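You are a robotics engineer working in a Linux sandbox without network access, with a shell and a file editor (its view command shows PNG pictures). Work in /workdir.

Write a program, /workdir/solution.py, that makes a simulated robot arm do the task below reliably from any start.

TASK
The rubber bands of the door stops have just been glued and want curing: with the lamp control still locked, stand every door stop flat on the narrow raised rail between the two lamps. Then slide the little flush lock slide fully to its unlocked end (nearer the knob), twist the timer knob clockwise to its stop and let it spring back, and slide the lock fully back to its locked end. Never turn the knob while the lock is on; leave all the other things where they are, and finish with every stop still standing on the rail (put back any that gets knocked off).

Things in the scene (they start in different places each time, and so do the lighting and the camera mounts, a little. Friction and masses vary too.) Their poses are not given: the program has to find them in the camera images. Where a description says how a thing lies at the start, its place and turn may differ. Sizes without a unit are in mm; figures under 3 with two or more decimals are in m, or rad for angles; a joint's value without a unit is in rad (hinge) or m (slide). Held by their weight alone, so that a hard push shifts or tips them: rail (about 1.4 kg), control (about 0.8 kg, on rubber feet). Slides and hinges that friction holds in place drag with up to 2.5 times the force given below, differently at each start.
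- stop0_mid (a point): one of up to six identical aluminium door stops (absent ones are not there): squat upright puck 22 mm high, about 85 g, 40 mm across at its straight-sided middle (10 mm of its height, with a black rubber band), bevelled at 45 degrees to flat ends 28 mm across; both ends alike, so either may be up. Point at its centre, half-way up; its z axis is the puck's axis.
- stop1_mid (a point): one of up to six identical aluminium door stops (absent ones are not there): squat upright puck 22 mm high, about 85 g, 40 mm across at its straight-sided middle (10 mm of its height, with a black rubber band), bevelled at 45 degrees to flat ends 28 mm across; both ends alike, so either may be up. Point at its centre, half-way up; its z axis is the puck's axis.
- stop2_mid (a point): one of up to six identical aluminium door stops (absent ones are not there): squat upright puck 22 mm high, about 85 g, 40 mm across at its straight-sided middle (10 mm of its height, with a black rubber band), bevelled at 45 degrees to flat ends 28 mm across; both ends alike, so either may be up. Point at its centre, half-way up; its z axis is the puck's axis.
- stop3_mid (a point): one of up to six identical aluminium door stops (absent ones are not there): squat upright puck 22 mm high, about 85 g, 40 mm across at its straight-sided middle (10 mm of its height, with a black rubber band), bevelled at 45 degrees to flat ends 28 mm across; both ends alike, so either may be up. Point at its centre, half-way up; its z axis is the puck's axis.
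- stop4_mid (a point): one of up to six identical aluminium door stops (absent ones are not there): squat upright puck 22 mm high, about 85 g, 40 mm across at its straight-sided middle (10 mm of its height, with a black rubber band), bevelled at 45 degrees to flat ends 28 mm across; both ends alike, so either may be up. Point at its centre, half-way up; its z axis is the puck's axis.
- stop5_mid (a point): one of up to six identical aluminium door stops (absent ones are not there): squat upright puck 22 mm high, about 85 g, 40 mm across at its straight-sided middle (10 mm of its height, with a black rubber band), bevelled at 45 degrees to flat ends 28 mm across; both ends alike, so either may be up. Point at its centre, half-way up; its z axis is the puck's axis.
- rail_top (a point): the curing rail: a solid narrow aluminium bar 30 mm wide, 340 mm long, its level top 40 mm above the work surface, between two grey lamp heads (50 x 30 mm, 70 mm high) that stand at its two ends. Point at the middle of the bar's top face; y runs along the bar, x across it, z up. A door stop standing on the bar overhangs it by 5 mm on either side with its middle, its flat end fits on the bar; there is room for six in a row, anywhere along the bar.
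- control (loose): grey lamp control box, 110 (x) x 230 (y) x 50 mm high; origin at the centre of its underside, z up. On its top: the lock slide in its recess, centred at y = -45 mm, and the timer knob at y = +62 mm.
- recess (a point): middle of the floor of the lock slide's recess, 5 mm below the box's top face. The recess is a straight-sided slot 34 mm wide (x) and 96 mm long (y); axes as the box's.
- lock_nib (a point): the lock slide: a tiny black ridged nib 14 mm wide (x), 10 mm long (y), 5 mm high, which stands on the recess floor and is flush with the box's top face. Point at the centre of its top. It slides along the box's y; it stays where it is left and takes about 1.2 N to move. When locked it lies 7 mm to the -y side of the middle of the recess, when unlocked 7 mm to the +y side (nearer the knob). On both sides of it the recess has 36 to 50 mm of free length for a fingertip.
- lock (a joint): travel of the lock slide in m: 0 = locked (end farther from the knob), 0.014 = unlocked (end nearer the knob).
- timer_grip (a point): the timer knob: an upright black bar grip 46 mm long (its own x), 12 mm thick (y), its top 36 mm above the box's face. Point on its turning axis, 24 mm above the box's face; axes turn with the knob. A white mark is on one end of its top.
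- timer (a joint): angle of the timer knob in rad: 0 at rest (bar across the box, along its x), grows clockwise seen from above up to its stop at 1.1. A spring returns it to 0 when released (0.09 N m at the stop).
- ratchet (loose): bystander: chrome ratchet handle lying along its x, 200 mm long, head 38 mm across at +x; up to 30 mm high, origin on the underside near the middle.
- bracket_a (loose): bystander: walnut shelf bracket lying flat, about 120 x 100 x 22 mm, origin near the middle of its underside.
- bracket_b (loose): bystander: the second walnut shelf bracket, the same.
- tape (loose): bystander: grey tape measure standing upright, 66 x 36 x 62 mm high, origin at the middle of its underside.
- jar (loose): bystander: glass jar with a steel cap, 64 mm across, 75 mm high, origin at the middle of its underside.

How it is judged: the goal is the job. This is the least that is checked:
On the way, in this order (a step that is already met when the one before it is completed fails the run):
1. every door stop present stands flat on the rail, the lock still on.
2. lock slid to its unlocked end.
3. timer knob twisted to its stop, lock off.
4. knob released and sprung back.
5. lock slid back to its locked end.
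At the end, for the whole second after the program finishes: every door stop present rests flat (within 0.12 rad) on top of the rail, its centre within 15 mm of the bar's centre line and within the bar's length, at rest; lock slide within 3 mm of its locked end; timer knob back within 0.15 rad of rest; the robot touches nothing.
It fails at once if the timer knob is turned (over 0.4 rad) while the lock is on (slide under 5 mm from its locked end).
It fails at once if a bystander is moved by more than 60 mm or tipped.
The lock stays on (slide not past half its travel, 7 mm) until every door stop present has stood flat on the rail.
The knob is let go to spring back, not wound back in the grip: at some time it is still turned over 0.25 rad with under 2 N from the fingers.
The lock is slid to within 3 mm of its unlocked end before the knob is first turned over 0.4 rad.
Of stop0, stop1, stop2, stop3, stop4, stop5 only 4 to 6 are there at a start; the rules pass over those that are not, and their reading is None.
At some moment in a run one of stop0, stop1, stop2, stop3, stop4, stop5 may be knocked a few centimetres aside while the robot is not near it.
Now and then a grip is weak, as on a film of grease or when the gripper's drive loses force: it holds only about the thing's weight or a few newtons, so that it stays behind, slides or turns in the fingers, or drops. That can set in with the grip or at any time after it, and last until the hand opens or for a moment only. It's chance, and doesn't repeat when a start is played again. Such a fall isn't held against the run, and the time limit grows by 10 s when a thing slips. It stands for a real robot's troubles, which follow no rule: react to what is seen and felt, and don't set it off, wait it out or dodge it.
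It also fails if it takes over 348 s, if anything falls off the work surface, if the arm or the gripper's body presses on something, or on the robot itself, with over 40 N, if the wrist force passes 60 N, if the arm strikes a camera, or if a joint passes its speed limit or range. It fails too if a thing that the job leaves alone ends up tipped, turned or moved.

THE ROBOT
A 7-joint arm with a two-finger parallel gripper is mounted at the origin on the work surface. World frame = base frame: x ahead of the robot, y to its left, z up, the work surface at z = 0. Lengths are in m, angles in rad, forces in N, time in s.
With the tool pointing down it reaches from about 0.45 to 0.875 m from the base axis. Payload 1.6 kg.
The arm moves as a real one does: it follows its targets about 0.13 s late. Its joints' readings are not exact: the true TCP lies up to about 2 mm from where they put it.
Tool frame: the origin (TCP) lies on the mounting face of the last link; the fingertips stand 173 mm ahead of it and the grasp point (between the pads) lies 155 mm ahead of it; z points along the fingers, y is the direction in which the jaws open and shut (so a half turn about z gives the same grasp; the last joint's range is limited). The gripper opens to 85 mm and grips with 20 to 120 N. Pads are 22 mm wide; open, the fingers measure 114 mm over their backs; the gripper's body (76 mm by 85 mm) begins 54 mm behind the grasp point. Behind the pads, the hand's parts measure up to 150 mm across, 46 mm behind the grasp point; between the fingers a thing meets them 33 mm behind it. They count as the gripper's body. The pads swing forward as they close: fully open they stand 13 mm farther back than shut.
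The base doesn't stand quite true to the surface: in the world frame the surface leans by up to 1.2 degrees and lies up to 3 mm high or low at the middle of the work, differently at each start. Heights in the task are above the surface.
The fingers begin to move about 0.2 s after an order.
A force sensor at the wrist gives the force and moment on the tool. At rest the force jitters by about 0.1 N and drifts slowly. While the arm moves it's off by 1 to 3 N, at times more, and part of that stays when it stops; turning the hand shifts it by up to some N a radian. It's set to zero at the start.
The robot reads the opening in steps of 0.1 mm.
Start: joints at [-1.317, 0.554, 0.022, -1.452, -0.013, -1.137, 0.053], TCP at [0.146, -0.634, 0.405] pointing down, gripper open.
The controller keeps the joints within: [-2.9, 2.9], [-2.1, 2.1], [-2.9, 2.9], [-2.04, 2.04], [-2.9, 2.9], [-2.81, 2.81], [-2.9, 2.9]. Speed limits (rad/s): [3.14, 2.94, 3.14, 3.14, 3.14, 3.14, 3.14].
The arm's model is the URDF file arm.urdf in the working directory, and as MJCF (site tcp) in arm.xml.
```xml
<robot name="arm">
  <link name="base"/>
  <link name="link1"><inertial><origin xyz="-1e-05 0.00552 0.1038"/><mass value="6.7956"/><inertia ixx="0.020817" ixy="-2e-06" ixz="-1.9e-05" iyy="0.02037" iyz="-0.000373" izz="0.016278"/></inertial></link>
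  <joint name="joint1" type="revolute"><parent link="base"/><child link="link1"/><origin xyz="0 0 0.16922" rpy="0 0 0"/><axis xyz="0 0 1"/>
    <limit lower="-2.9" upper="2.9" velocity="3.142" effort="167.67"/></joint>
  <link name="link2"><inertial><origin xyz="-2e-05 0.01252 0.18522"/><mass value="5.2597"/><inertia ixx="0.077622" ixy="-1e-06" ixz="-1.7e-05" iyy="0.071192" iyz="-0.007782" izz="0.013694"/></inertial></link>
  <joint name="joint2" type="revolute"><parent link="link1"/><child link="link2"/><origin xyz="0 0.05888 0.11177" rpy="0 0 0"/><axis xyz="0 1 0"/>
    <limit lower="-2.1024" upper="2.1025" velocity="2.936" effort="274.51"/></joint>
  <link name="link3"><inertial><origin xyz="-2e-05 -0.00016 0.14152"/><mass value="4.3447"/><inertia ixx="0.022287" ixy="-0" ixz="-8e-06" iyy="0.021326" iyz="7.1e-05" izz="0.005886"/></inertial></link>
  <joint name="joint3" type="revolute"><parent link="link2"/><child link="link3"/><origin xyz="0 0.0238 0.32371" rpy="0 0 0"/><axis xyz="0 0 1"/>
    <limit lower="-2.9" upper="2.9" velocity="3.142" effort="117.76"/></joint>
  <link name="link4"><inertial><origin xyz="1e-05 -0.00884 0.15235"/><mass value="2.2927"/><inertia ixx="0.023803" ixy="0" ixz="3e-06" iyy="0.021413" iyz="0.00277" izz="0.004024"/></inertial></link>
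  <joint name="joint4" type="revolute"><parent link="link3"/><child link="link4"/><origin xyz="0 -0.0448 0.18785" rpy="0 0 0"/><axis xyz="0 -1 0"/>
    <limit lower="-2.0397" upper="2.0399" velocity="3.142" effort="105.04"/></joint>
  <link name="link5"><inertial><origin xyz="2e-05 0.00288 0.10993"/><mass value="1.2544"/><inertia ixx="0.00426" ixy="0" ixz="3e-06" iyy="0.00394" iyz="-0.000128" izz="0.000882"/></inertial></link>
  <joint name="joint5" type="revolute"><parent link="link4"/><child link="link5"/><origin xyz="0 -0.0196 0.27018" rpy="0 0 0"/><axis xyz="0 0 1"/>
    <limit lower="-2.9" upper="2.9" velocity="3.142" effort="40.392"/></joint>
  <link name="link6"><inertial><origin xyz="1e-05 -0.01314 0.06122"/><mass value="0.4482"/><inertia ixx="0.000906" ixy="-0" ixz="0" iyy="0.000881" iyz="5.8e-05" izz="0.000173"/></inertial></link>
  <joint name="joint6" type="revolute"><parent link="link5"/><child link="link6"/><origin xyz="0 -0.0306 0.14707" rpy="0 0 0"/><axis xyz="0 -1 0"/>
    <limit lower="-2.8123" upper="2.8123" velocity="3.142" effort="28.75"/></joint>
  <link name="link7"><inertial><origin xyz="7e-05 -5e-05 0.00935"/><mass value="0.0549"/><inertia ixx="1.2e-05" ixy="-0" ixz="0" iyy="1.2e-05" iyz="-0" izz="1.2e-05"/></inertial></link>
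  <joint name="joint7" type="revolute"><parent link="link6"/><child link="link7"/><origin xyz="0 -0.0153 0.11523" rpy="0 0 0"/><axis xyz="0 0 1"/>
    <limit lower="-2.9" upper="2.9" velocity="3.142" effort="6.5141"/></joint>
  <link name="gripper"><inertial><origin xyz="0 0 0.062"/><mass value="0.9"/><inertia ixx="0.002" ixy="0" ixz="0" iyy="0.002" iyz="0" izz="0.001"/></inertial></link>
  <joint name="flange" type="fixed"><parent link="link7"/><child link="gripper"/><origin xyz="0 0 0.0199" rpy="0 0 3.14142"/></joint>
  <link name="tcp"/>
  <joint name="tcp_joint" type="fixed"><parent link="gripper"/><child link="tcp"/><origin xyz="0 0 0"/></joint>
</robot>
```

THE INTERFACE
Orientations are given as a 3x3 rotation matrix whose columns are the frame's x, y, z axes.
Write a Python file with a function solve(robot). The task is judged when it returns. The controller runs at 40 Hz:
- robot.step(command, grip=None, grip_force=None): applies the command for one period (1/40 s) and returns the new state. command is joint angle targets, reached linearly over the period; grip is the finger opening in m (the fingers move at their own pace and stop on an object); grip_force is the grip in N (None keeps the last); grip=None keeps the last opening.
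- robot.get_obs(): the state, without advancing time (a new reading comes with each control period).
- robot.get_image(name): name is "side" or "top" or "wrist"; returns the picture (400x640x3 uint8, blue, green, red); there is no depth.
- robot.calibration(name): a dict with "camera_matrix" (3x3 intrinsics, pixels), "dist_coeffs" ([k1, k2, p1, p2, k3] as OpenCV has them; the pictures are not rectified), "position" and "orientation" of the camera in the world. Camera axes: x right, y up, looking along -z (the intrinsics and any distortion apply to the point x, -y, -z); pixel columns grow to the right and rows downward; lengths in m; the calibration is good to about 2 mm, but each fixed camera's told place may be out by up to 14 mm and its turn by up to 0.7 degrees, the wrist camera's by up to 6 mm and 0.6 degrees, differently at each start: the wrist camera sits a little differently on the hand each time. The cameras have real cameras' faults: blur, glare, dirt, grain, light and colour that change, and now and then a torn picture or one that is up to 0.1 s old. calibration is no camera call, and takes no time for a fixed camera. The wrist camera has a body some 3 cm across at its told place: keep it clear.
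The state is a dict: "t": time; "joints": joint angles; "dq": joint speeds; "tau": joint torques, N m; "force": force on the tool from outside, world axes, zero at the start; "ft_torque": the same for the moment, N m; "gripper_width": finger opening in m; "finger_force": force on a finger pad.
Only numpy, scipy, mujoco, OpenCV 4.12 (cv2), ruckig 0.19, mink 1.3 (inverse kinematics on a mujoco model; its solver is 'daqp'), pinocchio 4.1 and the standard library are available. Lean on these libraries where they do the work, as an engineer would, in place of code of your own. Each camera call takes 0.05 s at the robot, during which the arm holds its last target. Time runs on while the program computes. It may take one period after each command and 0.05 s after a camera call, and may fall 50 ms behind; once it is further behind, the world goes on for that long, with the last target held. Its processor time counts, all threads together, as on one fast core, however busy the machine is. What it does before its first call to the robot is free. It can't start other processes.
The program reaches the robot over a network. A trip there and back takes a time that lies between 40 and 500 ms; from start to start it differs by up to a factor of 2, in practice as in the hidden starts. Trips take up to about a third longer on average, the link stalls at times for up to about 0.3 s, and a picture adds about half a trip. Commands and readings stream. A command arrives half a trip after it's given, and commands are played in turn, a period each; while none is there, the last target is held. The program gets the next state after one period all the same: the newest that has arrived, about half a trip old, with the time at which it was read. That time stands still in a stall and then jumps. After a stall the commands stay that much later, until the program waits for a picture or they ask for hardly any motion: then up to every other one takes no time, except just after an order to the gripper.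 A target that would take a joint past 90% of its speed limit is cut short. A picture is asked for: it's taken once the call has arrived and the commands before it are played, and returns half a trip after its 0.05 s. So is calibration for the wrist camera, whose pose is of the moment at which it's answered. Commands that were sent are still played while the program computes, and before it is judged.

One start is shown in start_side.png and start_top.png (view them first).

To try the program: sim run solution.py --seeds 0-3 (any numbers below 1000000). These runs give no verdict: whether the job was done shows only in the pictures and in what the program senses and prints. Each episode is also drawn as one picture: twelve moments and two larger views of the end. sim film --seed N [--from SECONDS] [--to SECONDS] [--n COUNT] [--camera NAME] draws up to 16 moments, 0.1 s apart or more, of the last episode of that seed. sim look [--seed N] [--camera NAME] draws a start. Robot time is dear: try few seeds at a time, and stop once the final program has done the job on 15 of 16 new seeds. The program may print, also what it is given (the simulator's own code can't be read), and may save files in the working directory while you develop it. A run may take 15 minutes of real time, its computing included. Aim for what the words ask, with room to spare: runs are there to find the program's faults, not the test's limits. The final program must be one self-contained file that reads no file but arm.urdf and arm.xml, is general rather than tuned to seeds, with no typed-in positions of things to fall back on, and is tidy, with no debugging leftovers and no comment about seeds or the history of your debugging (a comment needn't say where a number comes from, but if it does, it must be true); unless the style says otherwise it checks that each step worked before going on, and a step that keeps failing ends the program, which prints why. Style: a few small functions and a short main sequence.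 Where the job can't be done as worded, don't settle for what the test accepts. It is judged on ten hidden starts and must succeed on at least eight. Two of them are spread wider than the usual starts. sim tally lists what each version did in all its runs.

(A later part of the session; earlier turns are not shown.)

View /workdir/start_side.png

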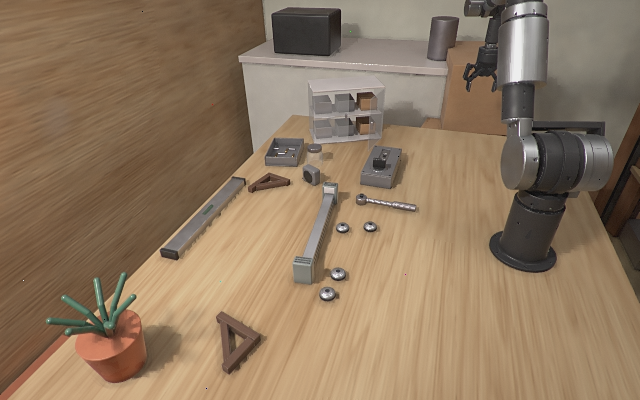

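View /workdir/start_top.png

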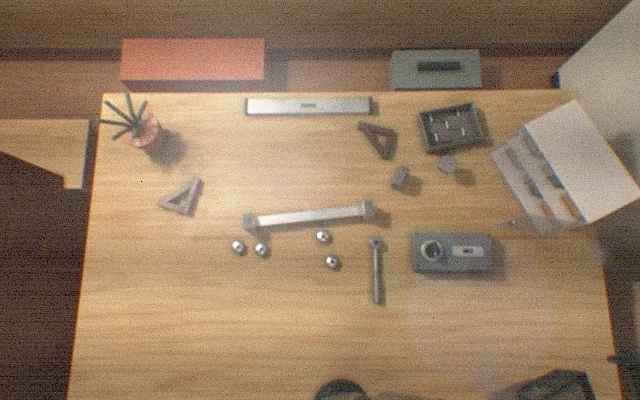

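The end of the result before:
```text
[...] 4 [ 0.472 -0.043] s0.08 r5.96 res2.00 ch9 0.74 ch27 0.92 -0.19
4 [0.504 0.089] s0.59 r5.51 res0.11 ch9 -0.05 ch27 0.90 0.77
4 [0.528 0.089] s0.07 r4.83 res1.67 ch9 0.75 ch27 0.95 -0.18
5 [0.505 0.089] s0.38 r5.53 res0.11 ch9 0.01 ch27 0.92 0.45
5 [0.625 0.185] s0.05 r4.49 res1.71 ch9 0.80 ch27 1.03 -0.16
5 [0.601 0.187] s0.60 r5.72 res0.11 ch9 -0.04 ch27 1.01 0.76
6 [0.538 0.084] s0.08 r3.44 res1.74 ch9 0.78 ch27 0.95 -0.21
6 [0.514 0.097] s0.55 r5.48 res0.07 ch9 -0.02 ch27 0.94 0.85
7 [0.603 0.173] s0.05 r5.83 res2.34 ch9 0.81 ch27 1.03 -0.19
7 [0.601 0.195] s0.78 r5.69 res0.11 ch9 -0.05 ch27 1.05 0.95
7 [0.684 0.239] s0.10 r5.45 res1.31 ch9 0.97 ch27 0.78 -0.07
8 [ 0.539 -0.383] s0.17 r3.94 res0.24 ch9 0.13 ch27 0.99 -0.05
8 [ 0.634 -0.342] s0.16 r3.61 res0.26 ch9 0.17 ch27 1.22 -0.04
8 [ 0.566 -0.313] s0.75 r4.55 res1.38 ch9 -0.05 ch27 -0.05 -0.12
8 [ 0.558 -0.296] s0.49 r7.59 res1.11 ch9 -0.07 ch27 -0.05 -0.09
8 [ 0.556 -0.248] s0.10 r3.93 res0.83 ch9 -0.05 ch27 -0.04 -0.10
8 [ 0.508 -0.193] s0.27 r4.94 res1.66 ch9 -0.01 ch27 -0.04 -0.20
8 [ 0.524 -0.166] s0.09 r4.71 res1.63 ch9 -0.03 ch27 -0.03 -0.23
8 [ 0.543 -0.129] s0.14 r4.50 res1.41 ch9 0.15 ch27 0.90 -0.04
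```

```bash
cd /workdir; cat > solution.py <<'E'
"""Stand the door stops on the curing rail, then unlock, run and relock the lamp timer.

Everything is found with the wrist camera. Positions are in the table frame (z = 0 on the work
surface), which is estimated together with the camera's mount. A hand pose is (x, y, z, yaw):
the tip of the shut fingers, pointing straight down, and the heading of the tool's x axis.
"""
from dataclasses import dataclass

import cv2
import mink
import mujoco
import numpy as np
from ruckig import InputParameter, Ruckig, Synchronization, Trajectory
from scipy import ndimage
from scipy.cluster.hierarchy import fclusterdata
from scipy.optimize import least_squares
from scipy.spatial.transform import Rotation

PERIOD = 1 / 40
TIP = 0.173                 # flange to the tips of the shut fingers
OPEN = 0.085
CLEAR_ROWS = 250            # picture rows that the fingers never cover
FAST, SLOW, CREEP = 0.35, 0.04, 0.007

STOP_HEIGHT, STOP_WIDTH, DOT_RADIUS = 0.022, 0.040, 0.0055
FEWEST_STOPS = 4
RAIL_HEIGHT, RAIL_WIDTH, RAIL_LENGTH = 0.040, 0.030, 0.340
LAMP_HEIGHT, LAMP_Y = 0.071, 0.185
BOX_HEIGHT, BOX_WIDTH, BOX_LENGTH = 0.050, 0.110, 0.230
SCREW_RADIUS = 0.0035
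SCREWS = np.array([(x, y) for x in (-0.047, 0.047) for y in (-0.107, 0.107)])
RECESS_Y, RECESS_DEPTH, NIB_LENGTH = -0.045, 0.005, 0.010
LOCKED, UNLOCKED = -0.007, 0.007    # the nib's place in the recess
KNOB_Y, KNOB_HEIGHT, KNOB_TRAVEL = 0.062, 0.036, 1.1

FINGER_THICKNESS = 0.007    # of each fingertip
GRASP_HEIGHT = 0.003        # fingertips above whatever a stop stands on
GRASP_OPENING = 0.058
CARRY_HEIGHT = 0.125


class Failure(Exception):
    """A step that could not be done; the message says why."""


# ---------------------------------------------------------------- geometry

def transform(rotvec, shift):
    matrix = np.eye(4)
    matrix[:3, :3] = Rotation.from_rotvec(rotvec).as_matrix()
    matrix[:3, 3] = shift
    return matrix


def heading(angle):
    return np.stack([np.cos(angle), np.sin(angle)], axis=-1)


def azimuth(xy):
    return np.arctan2(xy[1], xy[0])


def wrap(angle, period=2 * np.pi):
    return (angle + period / 2) % period - period / 2


def outward(yaw, xy):
    """Of yaw and yaw + pi, which give the same grasp, the one facing away from the base."""
    return azimuth(xy) + wrap(yaw - azimuth(xy), np.pi)


@dataclass
class Frame:
    """A place and heading on the table."""
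    origin: np.ndarray
    yaw: float = 0.0

    def axes(self):
        return heading(np.array([self.yaw, self.yaw + np.pi / 2]))

    def world(self, local):
        return self.origin + np.asarray(local) @ self.axes()

    def local(self, world):
        return (np.asarray(world) - self.origin) @ self.axes().T


def grid(half_x, half_y, cell):
    """Local coordinates of the cells of a map: x along its columns, y along its rows."""
    nx, ny = round(half_x / cell), round(half_y / cell)
    return np.meshgrid(np.arange(-nx, nx + 1) * cell, np.arange(-ny, ny + 1) * cell)


# ---------------------------------------------------------------- the arm

class Arm:
    """Straight-line motion, the gripper and the wrist camera."""

    def __init__(self, robot):
        self.robot = robot
        self.state = robot.get_obs()
        model = mujoco.MjModel.from_xml_path("arm.xml")
        self.commanded = mink.Configuration(model, np.array(self.state["joints"]))
        self.measured = mink.Configuration(model)
        self.hand_task = mink.FrameTask("tcp", "site", 1.0, 0.3)
        self.elbow_task = mink.PostureTask(model, cost=[0, 0, 0.02, 0, 0, 0, 0])
        self.limits = [mink.ConfigurationLimit(model, min_distance_from_limits=0.03),
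                       mink.VelocityLimit(model, {f"joint{i}": 2.2 for i in range(1, 8)})]
        self.camera = Camera(robot.calibration("wrist"), self.flange())

    def flange(self):
        """Measured flange pose in the base frame."""
        self.measured.update(np.array(self.state["joints"]))
        return self.measured.get_transform_frame_to_world("tcp", "site").as_matrix()

    def pose(self, measured=False):
        flange = self.flange() if measured else \
            self.commanded.get_transform_frame_to_world("tcp", "site").as_matrix()
        hand = np.linalg.inv(self.camera.table) @ flange
        tip = hand[:3, 3] + TIP * hand[:3, 2]
        return np.append(tip, azimuth(tip) + wrap(azimuth(hand[:, 0]) - azimuth(tip)))

    def step(self, pose=None):
        if pose is not None:
            hand = transform([0, 0, pose[3]], pose[:3]) @ transform([np.pi, 0, 0], [0, 0, TIP])
            self.hand_task.set_target(mink.SE3.from_matrix(self.camera.table @ hand))
            # Swinging the elbow aside lets the hand come closer to the base.
            swivel = np.clip((np.linalg.norm(pose[:3]) - 0.55) / 0.13, -1.2, 0)
            self.elbow_task.set_target(np.array([0, 0, swivel, 0, 0, 0, 0]))
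            for _ in range(2):
                speed = mink.solve_ik(self.commanded, [self.hand_task, self.elbow_task],
                                      PERIOD / 2, "daqp", 1e-6, limits=self.limits)
                self.commanded.integrate_inplace(speed, PERIOD / 2)
        self.state = self.robot.step(self.commanded.q.copy())

    def hold(self, seconds):
        """Stay put; returns the mean force and moment."""
        readings = []
        for _ in range(round(seconds / PERIOD)):
            self.step()
            readings.append(self.wrench())
        return np.mean(readings, axis=0)

    def wrench(self):
        return np.concatenate([self.state["force"], self.state["ft_torque"]])

    def settle(self):
        for _ in range(60):
            self.step()
            lag = np.abs(self.pose(measured=True) - self.pose())
            if lag[:3].max() < 0.0012 and lag[3] < 0.006 and np.abs(self.state["dq"]).max() < 0.015:
                return

    def path(self, goal, speed, turn_speed):
        request = InputParameter(4)
        request.current_position = list(self.pose())
        request.target_position = list(goal)
        request.max_velocity = [speed] * 3 + [turn_speed]
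        request.max_acceleration = [1.0] * 3 + [5.0]
        request.max_jerk = [8.0] * 3 + [40.0]
        request.synchronization = Synchronization.Phase
        trajectory = Trajectory(4)
        Ruckig(4).calculate(request, trajectory)
        times = np.arange(PERIOD, trajectory.duration + 2 * PERIOD, PERIOD)
        return [np.array(trajectory.at_time(min(t, trajectory.duration))[0]) for t in times]

    def move(self, xy, z, yaw, speed=FAST):
        for pose in self.path([*xy, z, yaw], speed, 1.7):
            self.step(pose)

    def rise(self, z, speed=FAST):
        pose = self.pose()
        self.move(pose[:2], max(z, pose[2]), pose[3], speed)

    def feel(self, xy, z, yaw, speed, touched, turn_speed=0.5):
        """Move until touched(change of the wrench); returns the pose of the touch, or None."""
        self.settle()
        rest = self.hold(0.1)
        path = self.path([*xy, z, yaw], speed, turn_speed)
        path += [path[-1]] * 14     # the arm and the readings lag behind the targets
        while path:
            before = self.state["t"]
            self.step(path.pop(0))
            while self.state["t"] == before:    # the link has stalled: don't go on blind
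                self.step()
            if touched(self.wrench() - rest):
                contact = self.pose(measured=True)
                self.step(contact)
                return contact
        return None

    def lower(self, z, speed, force):
        pose = self.pose()
        return self.feel(pose[:2], z, pose[3], speed, lambda wrench: wrench[2] > force)

    def grip(self, width, force=None, wait=True):
        """Order a finger opening; if asked to wait, returns the opening reached."""
        self.state = self.robot.step(self.commanded.q.copy(), grip=width, grip_force=force)
        widths = []
        while wait and len(widths) < 80:
            self.step()
            widths.append(self.state["gripper_width"])
            stalled = len(widths) > 8 and abs(widths[-1] - widths[-6]) < 0.0003
            if abs(widths[-1] - width) < 0.0015 or (stalled and self.state["finger_force"] > 5):
                break
        return self.state["gripper_width"]

    def look(self, xy, z, yaw, ahead=0.02):
        """Take a picture with the camera a little ahead of the point xy."""
        self.move(xy + (ahead - self.camera.mount[0, 3]) * heading(yaw), z, yaw)
        self.settle()
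        pictures = [self.robot.get_image("wrist") for _ in range(3)]
        self.step()
        return View(self.camera, self.flange(), np.median(pictures, axis=0))


# ---------------------------------------------------------------- the camera

class Camera:
    """The wrist camera's lens, its mount on the flange and the table's pose in the base frame."""

    def __init__(self, told, flange):
        self.matrix = np.array(told["camera_matrix"])
        self.distortion = np.array(told["dist_coeffs"])
        pose = np.eye(4)
        pose[:3, :3] = np.array(told["orientation"]) * [1, -1, -1]
        pose[:3, 3] = told["position"]
        self.told_mount = np.linalg.inv(flange) @ pose
        self.correct(np.zeros(9))

    def correct(self, errors):
        self.errors = errors
        self.mount = self.told_mount @ transform(errors[:3], errors[3:6])
        middle = np.array([0.6, 0, 0])
        self.table = transform([*errors[6:8], 0], middle + [0, 0, errors[8]]) \
            @ transform([0, 0, 0], -middle)

    def ground(self, flanges, rays, heights):
        """Where viewing rays meet the level planes at the given heights."""
        poses = np.linalg.inv(self.table) @ flanges @ self.mount
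        origins = poses[..., :3, 3]
        directions = (poses[..., :3, :3] @ rays[..., None])[..., 0]
        reach = (heights - origins[..., 2]) / directions[..., 2]
        return (origins + reach[..., None] * directions)[..., :2]

    def calibrate(self, sightings, rail_touch=None):
        """Fit mount and table so that all sightings (flange, ray, height) of a mark agree."""
        flanges, rays, heights = map(np.array, zip(*sightings))
        spread = np.array([0.007] * 3 + [0.004] * 3 + [0.015] * 2 + [0.003])

        def residuals(scaled, means):
            self.correct(scaled * spread)
            points = self.ground(flanges, rays, heights)
            terms = [scaled, (points - means @ points).ravel() / 0.0006]
            if rail_touch is not None:
                height = (np.linalg.inv(self.table) @ rail_touch)[2]
                terms.append([(height - RAIL_HEIGHT) / 0.0003])
            return np.concatenate(terms)

        for radius in (0.03, 0.01, 0.004):
            marks = np.column_stack([self.ground(flanges, rays, heights), 10 * heights])
            labels = fclusterdata(marks, radius, "distance", method="average")
            same = labels[:, None] == labels
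            fit = least_squares(residuals, self.errors / spread, loss="soft_l1", f_scale=2.0,
                                args=(same / same.sum(axis=1, keepdims=True),))
            self.correct(fit.x * spread)


class View:
    """A wrist picture as two layers: log brightness, and 'wood' (1 on the table, 0 on grey)."""

    def __init__(self, camera, flange, picture):
        self.camera, self.flange = camera, flange
        picture = picture[:CLEAR_ROWS].astype(np.float32)
        smooth = cv2.medianBlur(picture, 3)
        hot = (picture - smooth).max(axis=2, keepdims=True) > 40
        self.sharp = np.log(picture.mean(axis=2) + 5)
        picture = np.where(hot, smooth, picture) + 5
        self.light = np.log(picture.mean(axis=2))
        colour = cv2.GaussianBlur(picture, (0, 0), 1.2)
        yellow = np.log(colour[..., 1] / colour[..., 0])
        self.wood = np.clip(yellow / np.percentile(yellow, 70), 0, 1).astype(np.float32)

    def pose(self):
        return np.linalg.inv(self.camera.table) @ self.flange @ self.camera.mount

    def ray(self, xy, z):
        return (np.linalg.inv(self.pose()) @ [*xy, z, 1])[:3]

    def sighting(self, xy, z):
        return self.flange, self.ray(xy, z), z

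    def map(self, layer, frame, z, half_x, half_y, cell):
        """A layer seen from straight above on the plane at height z; NaN where out of view."""
        nx, ny = round(half_x / cell), round(half_y / cell)
        plane = np.zeros((4, 3))
        plane[:2, :2] = frame.axes().T * cell
        plane[:, 2] = [*frame.world([-nx * cell, -ny * cell]), z, 1]
        to_camera = (np.linalg.inv(self.pose()) @ plane)[:3]
        columns, rows = cv2.initUndistortRectifyMap(
            self.camera.matrix, self.camera.distortion, np.linalg.inv(to_camera), np.eye(3),
            (2 * nx + 1, 2 * ny + 1), cv2.CV_32FC1)
        return cv2.remap(layer, columns, rows, cv2.INTER_LINEAR, borderValue=np.nan)


# ---------------------------------------------------------------- finding things

SPOKES = heading(np.linspace(0, 2 * np.pi, 24, endpoint=False))


def fit_dot(view, xy, z, radius):
    """Centre of the round dark dot near xy, or None if it is not round or not of this radius."""
    cell = radius / 20
    light = view.map(view.light, Frame(xy), z, 50 * cell, 50 * cell, cell)
    radii = np.arange(8, 36.0)
    design = np.column_stack([SPOKES, np.ones(len(SPOKES))])
    centre = np.array([50.0, 50.0])
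    for _ in range(3):
        points = centre + SPOKES[:, None] * radii[:, None]
        profiles = ndimage.map_coordinates(light, points.T[::-1], order=1).T
        if np.isnan(profiles).any():
            return None
        slopes = ndimage.gaussian_filter1d(profiles, 2.5, order=1, mode="nearest")
        edge = radii[slopes.argmax(axis=1)]
        circle = np.linalg.lstsq(design, edge, rcond=None)[0]
        keep = np.argsort(np.abs(edge - design @ circle))[:-2]
        circle = np.linalg.lstsq(design[keep], edge[keep], rcond=None)[0]
        centre += circle[:2]
    roughness = np.std((edge - design @ circle)[keep])
    if roughness * cell < 0.0003 and 0.82 < circle[2] * cell / radius < 1.15:
        return xy + (centre - 50) * cell
    return None


def find_dots(view, z, radius):
    """All round dark dots on a grey ground at height z: the stops' centres, the box's screws."""
    cell = radius / 4
    pose = view.pose()
    drop = pose[2, 3] - z
    frame = Frame(pose[:2, 3], azimuth(pose[:, 0]))
    frame.origin = frame.world([0, 0.12 * drop * np.sign(pose[:2, 2] @ frame.axes()[1])])
    size = (0.95 * drop, 0.36 * drop, cell)
    light = cv2.GaussianBlur(view.map(view.light, frame, z, *size), (0, 0), 0.8)
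    wood = view.map(view.wood, frame, z, *size)
    ring = np.min([np.roll(light, shift, (0, 1))
                   for shift in np.round(6.6 * SPOKES[::2]).astype(int)], axis=0)
    contrast = np.nan_to_num(ring - cv2.dilate(light, np.ones((3, 3))))
    peaks = (contrast == cv2.dilate(contrast, np.ones((9, 9)))) & (contrast > 0.03)
    peaks &= cv2.blur(np.nan_to_num(wood, nan=1), (9, 9)) < 0.6
    x, y = grid(*size)
    dots = [fit_dot(view, xy, z, radius) for xy in frame.world(np.column_stack([x[peaks], y[peaks]]))]
    return merge([dot for dot in dots if dot is not None], radius)


def merge(points, distance):
    """One point for each group of points that lie within the distance of each other."""
    if len(points) < 2:
        return list(points)
    labels = fclusterdata(points, distance, "distance", method="average")
    return [np.mean(np.array(points)[labels == label], axis=0) for label in set(labels)]


def find_slab(views, z, width, length):
    """Rough frame (y lengthwise, x outward) of the grey slab of this size within the arm's reach."""
    cell, area = 0.004, (Frame(np.array([0.6, 0.0])), z, 0.45, 0.75)
    maps = np.array([view.map(view.wood, *area, cell) for view in views])
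    seen = np.isfinite(maps).sum(axis=0)
    grey = np.where(seen, 1 - np.nansum(maps, axis=0) / np.maximum(seen, 1), 0.3).astype(np.float32)
    places = area[0].world(np.dstack(grid(*area[2:], cell)))
    reachable = np.linalg.norm(places, axis=2) < 0.88
    cells = np.dstack(grid(length / 2 + 0.05, length / 2 + 0.05, cell))
    best = (-np.inf, None)
    for yaw in np.arange(-np.pi / 2, np.pi / 2, 0.04):
        outside = (np.abs(Frame(np.zeros(2), yaw).local(cells)) - [width / 2, length / 2]).max(axis=2)
        slab, margin = outside < 0, (outside > 0.004) & (outside < 0.03)
        kernel = slab / slab.sum() - margin / margin.sum()
        score = cv2.filter2D(grey, -1, kernel.astype(np.float32)) * reachable
        place = places.reshape(-1, 2)[score.argmax()]
        best = max(best, (score.max(), Frame(place, outward(yaw, place))), key=lambda b: b[0])
    return best[1]


def find_lamp(view, guess):
    """Middle of the lamp head near the frame guess, from the three dark fins on its top."""
    cell = 0.0005
    x, y = grid(0.023, 0.0125, cell)
    fins = (np.abs(x) < 0.020) & (np.abs(wrap(y, 0.008)) < 0.0016) & (np.abs(y) < 0.011)
    template = cv2.GaussianBlur(-fins.astype(np.float32), (0, 0), 1.2)
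    light = view.map(view.light, guess, LAMP_HEIGHT, 0.023 + 0.02, 0.0125 + 0.035, cell)
    scores = cv2.matchTemplate(np.nan_to_num(light, nan=np.nanmedian(light)), template,
                               cv2.TM_CCOEFF_NORMED)
    if scores.max() < 0.45:
        return None
    return guess.world([axis.flat[scores.argmax()] for axis in grid(0.02, 0.035, cell)])


def find_box(view, guess):
    """The control box's frame from its corner screws, or None."""
    dots = np.reshape(find_dots(view, BOX_HEIGHT, SCREW_RADIUS), (-1, 2))
    offsets = np.linalg.norm(guess.local(dots)[:, None] - SCREWS, axis=2)
    dot, screw = np.nonzero(offsets < 0.02)
    if len(set(screw)) < 2:
        return None
    fit = least_squares(lambda p: (Frame(p[:2], p[2]).world(SCREWS[screw]) - dots[dot]).ravel() * 1e3,
                        [*guess.origin, guess.yaw], loss="cauchy")
    return Frame(fit.x[:2], fit.x[2]) if np.median(np.abs(fit.fun)) < 1.5 else None


def nib_place(view, box):
    """Where the nib's three bright ridges lie along the dark track in the recess."""
    cell = 0.0002
    recess = Frame(box.world([0, RECESS_Y]), box.yaw)
    profile = np.exp(view.map(view.sharp, recess, BOX_HEIGHT, 0.004, 0.0135, cell)).mean(axis=1)
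    y = grid(0, 0.0135, cell)[1][:, 0]
    places = np.arange(-0.009, 0.009, cell)
    templates = [sum(np.exp(-0.5 * ((y - place - ridge) / 0.0009) ** 2) for ridge in (-0.003, 0, 0.003))
                 for place in places]
    return places[np.argmax(np.corrcoef(profile, templates)[0, 1:])]


def knob_angle(view, box):
    """The knob's clockwise angle, from the white mark on its top."""
    cell = 0.0005
    knob = Frame(box.world([0, KNOB_Y]), box.yaw)
    light = view.map(view.light, knob, BOX_HEIGHT + KNOB_HEIGHT, 0.025, 0.025, cell)
    angles = np.arange(-np.pi, np.pi, 0.02)

    def along(side):
        points = heading(-angles)[:, None] * np.linspace(0.009, 0.019, 11)[:, None] \
            + heading(np.pi / 2 - angles)[:, None] * side
        return ndimage.map_coordinates(light, (points / cell + 50).T[::-1], order=1).mean(axis=0)

    return wrap(angles[np.nanargmax(along(0) - np.maximum(along(-0.004), along(0.004)))], np.pi)


def grasp_yaw(view, stop, rail):
    """The hand's heading that keeps the fingers farthest from whatever is around the stop."""
    cell, half = 0.002, 0.09
    cells = np.dstack(grid(half, half, cell))
    wood = view.map(view.wood, Frame(stop), STOP_HEIGHT, half, half, cell)
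    taken = np.nan_to_num(np.clip((0.7 - wood) / 0.3, 0, 1), nan=0.2)
    taken[np.linalg.norm(cells, axis=2) < STOP_WIDTH / 2 + 0.004] = 0
    x, y = np.abs(rail.local(stop + cells)).transpose(2, 0, 1)
    taken[(x < RAIL_WIDTH / 2) & (y < LAMP_Y)] = 2
    taken[(x < 0.025) & (np.abs(y - LAMP_Y) < 0.015)] = 4

    def cost(yaw):
        across, along = np.abs(Frame(np.zeros(2), yaw).local(cells)).transpose(2, 0, 1)
        fingers = np.hypot(np.maximum(across - 0.013, 0), np.maximum(np.abs(along - 0.037) - 0.008, 0))
        knuckles = (across < 0.022) & (along > 0.045) & (along < 0.075)
        weight = np.exp(-(fingers / 0.008) ** 2) + 0.08 * knuckles
        return (taken * weight).sum() + 2 * abs(yaw - azimuth(stop))

    return min(azimuth(stop) + np.linspace(-np.pi / 2, np.pi / 2, 25), key=cost)


# ---------------------------------------------------------------- mapping the scene

def survey(arm):
    """Pictures that cover the ring of table within reach in front of the robot."""
    near = [(0.56, angle) for angle in (-0.8, -0.25, 0.35, 0.9)]
    far = [(0.77, angle) for angle in (0.5, 0.08, -0.34)]
    return [arm.look(radius * heading(angle), 0.3, angle) for radius, angle in near + far]


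def dot_sightings(views):
    marks = ((STOP_HEIGHT, DOT_RADIUS), (BOX_HEIGHT, SCREW_RADIUS))
    return [view.sighting(dot, z) for view in views for z, radius in marks
            for dot in find_dots(view, z, radius)]


def loose_stops(views, rail):
    """The stops that stand on the table."""
    dots = merge([dot for view in views for dot in find_dots(view, STOP_HEIGHT, DOT_RADIUS)
                  if not over_rail(view, dot, rail)], 0.02)
    return sorted(dots, key=azimuth, reverse=True)


def over_rail(view, dot, rail):
    """Whether a dot found at table height is really that of a stop on the rail."""
    flange, ray, _ = view.sighting(dot, STOP_HEIGHT)
    x, y = np.abs(rail.local(view.camera.ground(flange, ray, RAIL_HEIGHT + STOP_HEIGHT)))
    return x < RAIL_WIDTH / 2 + 0.002 and y < RAIL_LENGTH / 2


def sight_lamp(arm, guess):
    for z in (0.14, 0.18, 0.11):
        view = arm.look(guess.origin, z, guess.yaw, ahead=0.01)
        lamp = find_lamp(view, guess)
        if lamp is not None:
            return view.sighting(lamp, LAMP_HEIGHT)
    raise Failure("cannot find a lamp at the end of the rail")


def rail_between(camera, lamps):
    right, left = (camera.ground(*lamp) for lamp in lamps)
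    return Frame((left + right) / 2, azimuth(left - right) - np.pi / 2)


def touch_rail(arm, rail):
    """Base-frame point at which the shut fingertips meet the rail's top."""
    arm.grip(0, 20, wait=False)
    arm.move(rail.origin, 0.1, rail.yaw)
    arm.move(rail.origin, RAIL_HEIGHT + 0.013, rail.yaw, 0.1)
    contact = arm.lower(RAIL_HEIGHT - 0.013, CREEP, 3.0)
    arm.rise(CARRY_HEIGHT)
    if contact is None:
        raise Failure("the rail is not where it was seen")
    return arm.camera.table @ [*contact[:3], 1]


def map_scene(arm):
    """Calibrate camera and table; returns the rail, the box (roughly) and the loose stops."""
    camera = arm.camera
    views = survey(arm)
    rail = find_slab(views, RAIL_HEIGHT, RAIL_WIDTH, 2 * LAMP_Y + 0.03)
    stops = loose_stops(views, rail)
    if not stops:
        raise Failure("no door stop in sight")
    middle = min(stops, key=lambda stop: np.linalg.norm(stop - np.mean(stops, axis=0)))
    turned = [arm.look(middle, z, azimuth(middle) + turn)
              for z, turn in ((0.24, -1.5), (0.12, -1.5), (0.12, 1.5), (0.24, 1.5))]
    sightings = dot_sightings(views + turned)
    camera.calibrate(sightings)

    rail = find_slab(views, RAIL_HEIGHT, RAIL_WIDTH, 2 * LAMP_Y + 0.03)
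    lamps = [sight_lamp(arm, Frame(rail.world([0, y]), rail.yaw)) for y in (-LAMP_Y, LAMP_Y)]
    camera.calibrate(sightings, touch_rail(arm, rail_between(camera, lamps)))
    rail = rail_between(camera, lamps)
    return rail, rough_box(views), loose_stops(views + turned, rail)


def rough_box(views):
    """The box's frame, its y towards the end with the dark knob."""
    box = find_slab(views, BOX_HEIGHT, BOX_WIDTH, BOX_LENGTH)

    def brightness(y):
        spot = Frame(box.world([0, y]))
        return np.nanmedian([view.map(view.light, spot, BOX_HEIGHT + 0.01, 0.016, 0.016, 0.002)
                             for view in views])

    return box if brightness(KNOB_Y) < brightness(-KNOB_Y) else Frame(box.origin, box.yaw + np.pi)


# ---------------------------------------------------------------- the door stops

def stops_on_rail(arm, rail):
    """Rail coordinates of the stops that stand on it."""
    view = arm.look(rail.origin, CARRY_HEIGHT + 0.01, rail.yaw, ahead=0.01)
    spots = [rail.local(dot) for dot in find_dots(view, RAIL_HEIGHT + STOP_HEIGHT, DOT_RADIUS)]
    return [s for s in spots if abs(s[0]) < RAIL_WIDTH / 2 + 0.002 and abs(s[1]) < RAIL_LENGTH / 2]


def free_place(seated):
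    """The first place along the rail with good room on both sides, else the roomiest."""
    end = (RAIL_LENGTH - STOP_WIDTH) / 2
    places = np.arange(end, -end, -0.001)
    room = np.min([end - np.abs(places)] + [np.abs(places - y) - STOP_WIDTH for _, y in seated], axis=0)
    if room.max() < 0.002:
        raise Failure("no room left on the rail")
    return places[np.minimum(room, 0.011).argmax()]


def holding(arm):
    return abs(arm.state["gripper_width"] - STOP_WIDTH) < 0.004


def pick(arm, stop, base, yaw):
    """Lift the stop that stands at height base; returns whether it is in the hand."""
    arm.grip(GRASP_OPENING, wait=False)
    arm.move(stop, base + 0.085, yaw)
    arm.move(stop, base + STOP_HEIGHT + 0.008, yaw, 0.15)
    if arm.lower(base + GRASP_HEIGHT, SLOW, 6.0) is None:
        arm.grip(0, 50)
        if not holding(arm):
            arm.grip(GRASP_OPENING)
    arm.rise(CARRY_HEIGHT, 0.2)
    return holding(arm)


def pick_from_table(arm, guess, rail):
    """Find the stop again from close by, as it may have been knocked aside, and lift it."""
    arm.grip(GRASP_OPENING, wait=False)
    for _ in range(2):
        view = arm.look(guess, 0.11, azimuth(guess), ahead=0.03)
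        stops = loose_stops([view], rail)
        if not stops:
            return False
        stop = min(stops, key=lambda stop: np.linalg.norm(stop - guess))
        if np.linalg.norm(stop - guess) < 0.015:
            return pick(arm, stop, 0, grasp_yaw(view, stop, rail))
        guess = stop
    return False


def place(arm, rail):
    """Stand the held stop on a free part of the rail, the jaws across it."""
    seated = stops_on_rail(arm, rail)
    if not holding(arm):
        return
    spot = rail.world([0, free_place(seated)])
    yaw = outward(rail.yaw + np.pi / 2, spot)
    level = RAIL_HEIGHT + GRASP_HEIGHT
    arm.move(spot, level + 0.05, yaw)
    arm.move(spot, level + 0.014, yaw, 0.12)    # the stop may have slid down the pads
    if holding(arm):
        arm.lower(level - 0.004, 1.5 * CREEP, 2.5)
    arm.grip(GRASP_OPENING)
    arm.rise(0.1, 0.2)


def load_rail(arm, rail, loose, count, surveyed):
    """Get every stop on the rail, at least count of them; returns how many there are."""
    seated = stops_on_rail(arm, rail)
    for _ in range(20):
        count = max(count, len(seated))
        astray = [spot for spot in seated if abs(spot[0]) > 0.007]
        if astray:
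            stop = rail.world(astray[0])
            lifted = pick(arm, stop, RAIL_HEIGHT, outward(rail.yaw + np.pi / 2, stop))
        elif loose:
            lifted = pick_from_table(arm, loose.pop(0), rail)
            count = max(count, len(seated) + lifted)
        elif surveyed and len(seated) == count:
            return count
        else:
            loose, surveyed, lifted = loose_stops(survey(arm), rail), True, False
        if lifted:
            place(arm, rail)
        seated = stops_on_rail(arm, rail)
        print(f"{arm.state['t']:5.1f} s: {len(seated)} stops on the rail")
    raise Failure(f"only {len(seated)} of {count} stops stand on the rail")


# ---------------------------------------------------------------- the lamp control

def look_at_box(arm, box):
    """A picture of the whole top of the box, and the box's frame in it."""
    for z in (0.13, 0.16, 0.14, 0.19):
        view = arm.look(box.world([0, -0.015]), z, outward(box.yaw, box.origin), ahead=0.025)
        found = find_box(view, box)
        if found is not None:
            return view, found
    raise Failure("cannot make out the control box")


def push_nib(arm, box, start, end, overshoot):
    """Put the shut fingertips in the recess behind the nib and push it to the end."""
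    sense = np.sign(end)
    yaw = outward(box.yaw, box.origin)
    behind = RECESS_Y - sense * (NIB_LENGTH / 2 + FINGER_THICKNESS)
    entry = box.world([0, behind + start - sense * 0.006])
    floor = BOX_HEIGHT - RECESS_DEPTH
    arm.move(entry, 0.11, yaw)
    arm.move(entry, floor + 0.009, yaw, 0.12)
    contact = arm.lower(floor - 0.007, CREEP, 3.0)
    if contact is not None:
        z = contact[2] + 0.0015
        forward = sense * box.axes()[1]
        arm.move(entry, z, yaw, SLOW)
        arm.feel(box.world([0, behind + end + sense * overshoot]), z, yaw, CREEP,
                 lambda wrench: -wrench[:2] @ forward > 5.0)
        arm.move(arm.pose()[:2] - 0.004 * forward, z, yaw, SLOW)
    arm.rise(0.11, 0.2)


def slide_lock(arm, box, end):
    """Slide the lock to one of its ends; returns the box's frame as last seen."""
    arm.grip(0, 40, wait=False)
    for attempt in range(5):
        view, box = look_at_box(arm, box)
        nib = nib_place(view, box)
        print(f"{arm.state['t']:5.1f} s: lock at {1e3 * (nib - LOCKED):.1f} mm")
        if abs(nib - end) < 0.0012:
            return box
        if attempt < 4:
            push_nib(arm, box, nib, end, 0.001 * (attempt + 1))
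    raise Failure("the lock slide does not reach its end")


def twist_knob(arm, box):
    """Twist the knob clockwise and let go; returns whether its stop was felt."""
    knob, z = box.world([0, KNOB_Y]), BOX_HEIGHT + 0.018
    yaw = outward(box.yaw, box.origin)
    arm.grip(0.04, wait=False)
    arm.move(knob, 0.12, yaw)
    arm.move(knob, BOX_HEIGHT + KNOB_HEIGHT + 0.006, yaw, 0.12)
    at_stop = False
    if arm.lower(z, SLOW, 6.0) is None and abs(arm.grip(0, 30) - 0.012) < 0.003:
        arm.feel(knob, z, yaw - KNOB_TRAVEL + 0.12, SLOW, lambda wrench: wrench[5] > 0.3, 0.7)
        contact = arm.feel(knob, z, yaw - KNOB_TRAVEL - 0.2, SLOW, lambda wrench: wrench[5] > 0.1, 0.12)
        at_stop = contact is not None and yaw - contact[3] > KNOB_TRAVEL - 0.08
        arm.hold(0.3)
    arm.grip(0.07)
    arm.rise(0.13, 0.2)
    return at_stop


def run_timer(arm, box):
    for _ in range(4):
        at_stop = twist_knob(arm, box)
        view, box = look_at_box(arm, box)
        angle = knob_angle(view, box)
        print(f"{arm.state['t']:5.1f} s: knob's stop felt: {at_stop}, now at {angle:.2f} rad")
        if at_stop and abs(angle) < 0.15:
            return box
    raise Failure("the timer knob does not go to its stop and back")


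def solve(robot):
    arm = Arm(robot)
    try:
        rail, box, loose = map_scene(arm)
        count = load_rail(arm, rail, loose, FEWEST_STOPS, surveyed=False)
        box = slide_lock(arm, box, UNLOCKED)
        box = run_timer(arm, box)
        slide_lock(arm, box, LOCKED)
        load_rail(arm, rail, [], count, surveyed=True)
        print(f"done: {count} stops on the rail, timer run, lock on")
    except Failure as failure:
        print("giving up:", failure)
E
cat > dev/tail.py <<'E'

# ---- dev logging
import pickle, traceback
LOG=dict(views=[],feels=[],trace=[],ev=[])
_solve=solve
def _ev(arm,*a):
    LOG['ev'].append((arm.state['t'],)+a)
_View=View.__init__
def _vi(self,camera,flange,picture):
    _View(self,camera,flange,picture); LOG['views'].append((ARM[0].state['t'],flange.copy(),picture.astype(np.uint8),camera.errors.copy())); self.idx=len(LOG['views'])-1
View.__init__=_vi
ARM=[]
_ai=Arm.__init__
def _a(self,robot):
    _ai(self,robot); ARM.append(self); c=self.camera; LOG['cam']=(c.matrix,c.distortion,c.told_mount)
Arm.__init__=_a
_st=Arm.step
def _s(self,pose=None):
    _st(self,pose); s=self.state; LOG['trace'].append((s['t'],self.commanded.q.copy(),s['joints'],self.wrench(),s['gripper_width'],s['finger_force'],self.camera.errors))
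Arm.step=_s
_fe=Arm.feel
def _f(self,xy,z,yaw,speed,*a,**k):
    i=len(LOG['trace']); r=_fe(self,xy,z,yaw,speed,*a,**k); LOG['feels'].append((i,len(LOG['trace']),np.array([*xy,z,yaw]),r,speed)); return r
Arm.feel=_f
def _wrapf(name):
    f=globals()[name]
    def g(*a,**k):
        t=ARM[0].state['t']
        r=f(*a,**k); LOG['ev'].append((name,t,ARM[0].state['t'],len(LOG['views'])-1,repr(r))); return r
    globals()[name]=g
for _n in WATCH: 
    if _n in globals(): _wrapf(_n)
def solve(robot):
    np.set_printoptions(precision=4,suppress=True,linewidth=200)
    key=int(robot.calibration('top')['position'][0]*1e5)
    try: _solve(robot)
    except Exception: print(traceback.format_exc())
    print('log',key,'errors',ARM[0].camera.errors*1e3)
    pickle.dump(LOG,open(f'data/run_{key}.pkl','wb'))
E
cat > dev/mk.sh <<'E'
cd /workdir; (cat solution.py; echo "WATCH='map_scene find_slab find_lamp find_box rough_box loose_stops stops_on_rail grasp_yaw pick nib_place knob_angle touch_rail free_place twist_knob find_strays'.split()"; cat dev/tail.py) > dev/run.py
E
sh dev/mk.sh
cat > dev/off1.py <<'E'
import sys,time,pickle,glob; sys.path.insert(0,'.')
from solution import *
np.set_printoptions(precision=4,suppress=True,linewidth=200)
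M=mujoco.MjModel.from_xml_path('arm.xml')
fk=lambda q: mink.Configuration(M,np.array(q)).get_transform_frame_to_world('tcp','site').as_matrix()
for f in sorted(glob.glob('data/s1_*')):
    R=pickle.load(open(f,'rb'))[1]; cam=Camera(R[0][1],fk(R[0][2]['joints']))
    t=time.process_time(); V=[View(cam,fk(o['joints']),im) for im,c,o in R]; S=dot_sightings(V); print(len(S),time.process_time()-t)
    cam.calibrate(S); print(cam.errors*1e3,time.process_time()-t)
    P=np.array([[*cam.ground(*s),s[2]] for s in S]); print(P[np.lexsort((P[:,1],P[:,2]))]*1e3)
    rail=find_slab(V[:4],RAIL_HEIGHT,RAIL_WIDTH,.4); print(rail,time.process_time()-t); box=rough_box(V[:3]); print(box)
    for v in V:
        L=[find_lamp(v,Frame(rail.world([0,y]),rail.yaw)) for y in(-.185,.185)]; b=find_box(v,box)
        print(L,b,b and (nib_place(v,b)))
E
python -W ignore dev/off1.py
```

```text
14 0.433292035
[  3.0275  -8.5327   7.0049  -1.0518  -3.5514  -5.5627 -16.0204  -8.1282  -2.0184] 0.44986951099999994
[[ 449.8215  196.6897   22.    ]
 [ 449.7487  196.8425   22.    ]
 [ 449.7856  196.8743   22.    ]
 [ 516.2059  253.0002   22.    ]
 [ 516.7117  253.048    22.    ]
 [ 516.5675  253.1064   22.    ]
 [ 421.3398  303.1115   22.    ]
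 [ 421.1944  303.2594   22.    ]
 [ 420.9873  303.301    22.    ]
 [ 484.7241  358.7152   22.    ]
 [ 484.7268  358.7186   22.    ]
 [ 434.4836 -487.6186   50.    ]
 [ 478.7646 -281.4355   50.    ]
 [ 478.8289 -281.4112   50.    ]]
Frame(origin=array([0.628, 0.076]), yaw=np.float64(-0.1307963267948952)) 0.832340554
Frame(origin=array([ 0.424, -0.372]), yaw=np.float64(-0.21079632679489524))
[array([ 0.6074, -0.1109]), None] Frame(origin=array([ 0.4106, -0.3735]), yaw=np.float64(-0.20911130929299349)) -0.009
[array([ 0.6082, -0.109 ]), None] None None
[None, array([0.6441, 0.26  ])] None None
[None, array([0.6511, 0.2591])] None None
[None, None] None None
[None, None] None None
[None, None] None None
[None, array([0.6484, 0.2619])] None None
[None, None] None None
23 0.45967988500000034
[ -4.2428 -10.0765   8.2032  -0.1857  -1.1916  -0.2689  -9.8676  12.052    0.0521] 0.4745682750000002
[[ 552.1073  -16.1681   22.    ]
 [ 551.6551  -16.0139   22.    ]
 [ 552.1246  -15.6616   22.    ]
 [ 551.9714  -15.5384   22.    ]
 [ 551.6962  -14.8081   22.    ]
 [ 465.9377  240.7676   22.    ]
 [ 466.3526  241.1253   22.    ]
 [ 467.0654  241.1709   22.    ]
 [ 547.8803  249.6707   22.    ]
 [ 547.946   249.7447   22.    ]
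 [ 548.7171  249.8753   22.    ]
 [ 508.9854  419.1457   22.    ]
 [ 556.6237 -309.6268   50.    ]
 [ 556.6454 -309.6106   50.    ]
 [ 557.0566 -309.2897   50.    ]
 [ 636.5141 -260.268    50.    ]
 [ 636.491  -260.121    50.    ]
 [ 636.7178 -259.7808   50.    ]
 [ 444.6644 -129.6886   50.    ]
 [ 444.6097 -129.377    50.    ]
 [ 524.5331  -80.1397   50.    ]
 [ 524.6316  -79.7523   50.    ]
 [ 524.423   -79.69     50.    ]]
Frame(origin=array([0.636, 0.108]), yaw=np.float64(0.0692036732051049)) 0.8624655110000004
Frame(origin=array([ 0.54 , -0.192]), yaw=np.float64(0.5492036732051053))
[None, None] Frame(origin=array([ 0.5406, -0.1947]), yaw=np.float64(0.554660269293462)) -0.006199999999999992
[array([ 0.6514, -0.0774]), None] Frame(origin=array([ 0.5406, -0.1951]), yaw=np.float64(0.5546819323947763)) -0.005799999999999991
[None, array([0.6277, 0.2924])] None None
[None, array([0.6267, 0.2923])] None None
[None, None] None None
[None, None] None None
[None, None] None None
[None, array([0.6242, 0.2921])] None None
[None, None] Frame(origin=array([ 0.5405, -0.1937]), yaw=np.float64(0.5555629471902587)) -0.006999999999999994
26 0.5202397080000001
[ 1.3449 -4.4721 10.745   5.7635 -3.35   -3.0135  6.3382 11.5609 -1.0278] 0.5327173399999996
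[[ 508.4259   93.9032   22.    ]
 [ 508.2293   94.5321   22.    ]
 [ 508.9092   94.7514   22.    ]
 [ 508.6598   94.7842   22.    ]
 [ 508.6047   94.981    22.    ]
 [ 605.0908  190.5497   22.    ]
 [ 604.8808  190.961    22.    ]
 [ 604.3585  191.2475   22.    ]
 [ 605.247   191.2805   22.    ]
 [ 605.2213  191.4797   22.    ]
 [ 420.53    241.701    22.    ]
 [ 420.419   241.8758   22.    ]
 [ 421.1653  242.1724   22.    ]
 [ 477.6612  351.8464   22.    ]
 [ 477.9266  352.1556   22.    ]
 [ 359.7114  393.9176   22.    ]
 [ 549.7281 -384.3485   50.    ]
 [ 550.0991 -383.9454   50.    ]
 [ 550.2022 -383.8348   50.    ]
 [ 636.813  -348.6274   50.    ]
 [ 636.9786 -348.5556   50.    ]
 [ 637.2841 -348.4233   50.    ]
 [ 469.4446 -188.3227   50.    ]
 [ 469.0324 -188.1576   50.    ]
 [ 556.4709 -152.762    50.    ]
 [ 556.4092 -152.4272   50.    ]]
Frame(origin=array([ 0.56 , -0.184]), yaw=np.float64(0.3892036732051049)) 0.9187310289999999
Frame(origin=array([ 0.552, -0.268]), yaw=np.float64(0.389203673205105))
[None, None] Frame(origin=array([ 0.5529, -0.2683]), yaw=np.float64(0.3873665766145527)) -0.00539999999999999
[None, None] Frame(origin=array([ 0.5533, -0.2695]), yaw=np.float64(0.3878184010326788)) -0.004399999999999987
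[None, None] None None
[None, None] None None
[None, None] None None
[None, None] None None
[None, None] None None
[None, None] None None
[None, None] Frame(origin=array([ 0.5534, -0.267 ]), yaw=np.float64(0.3866330047623311)) -0.0063999999999999925
```

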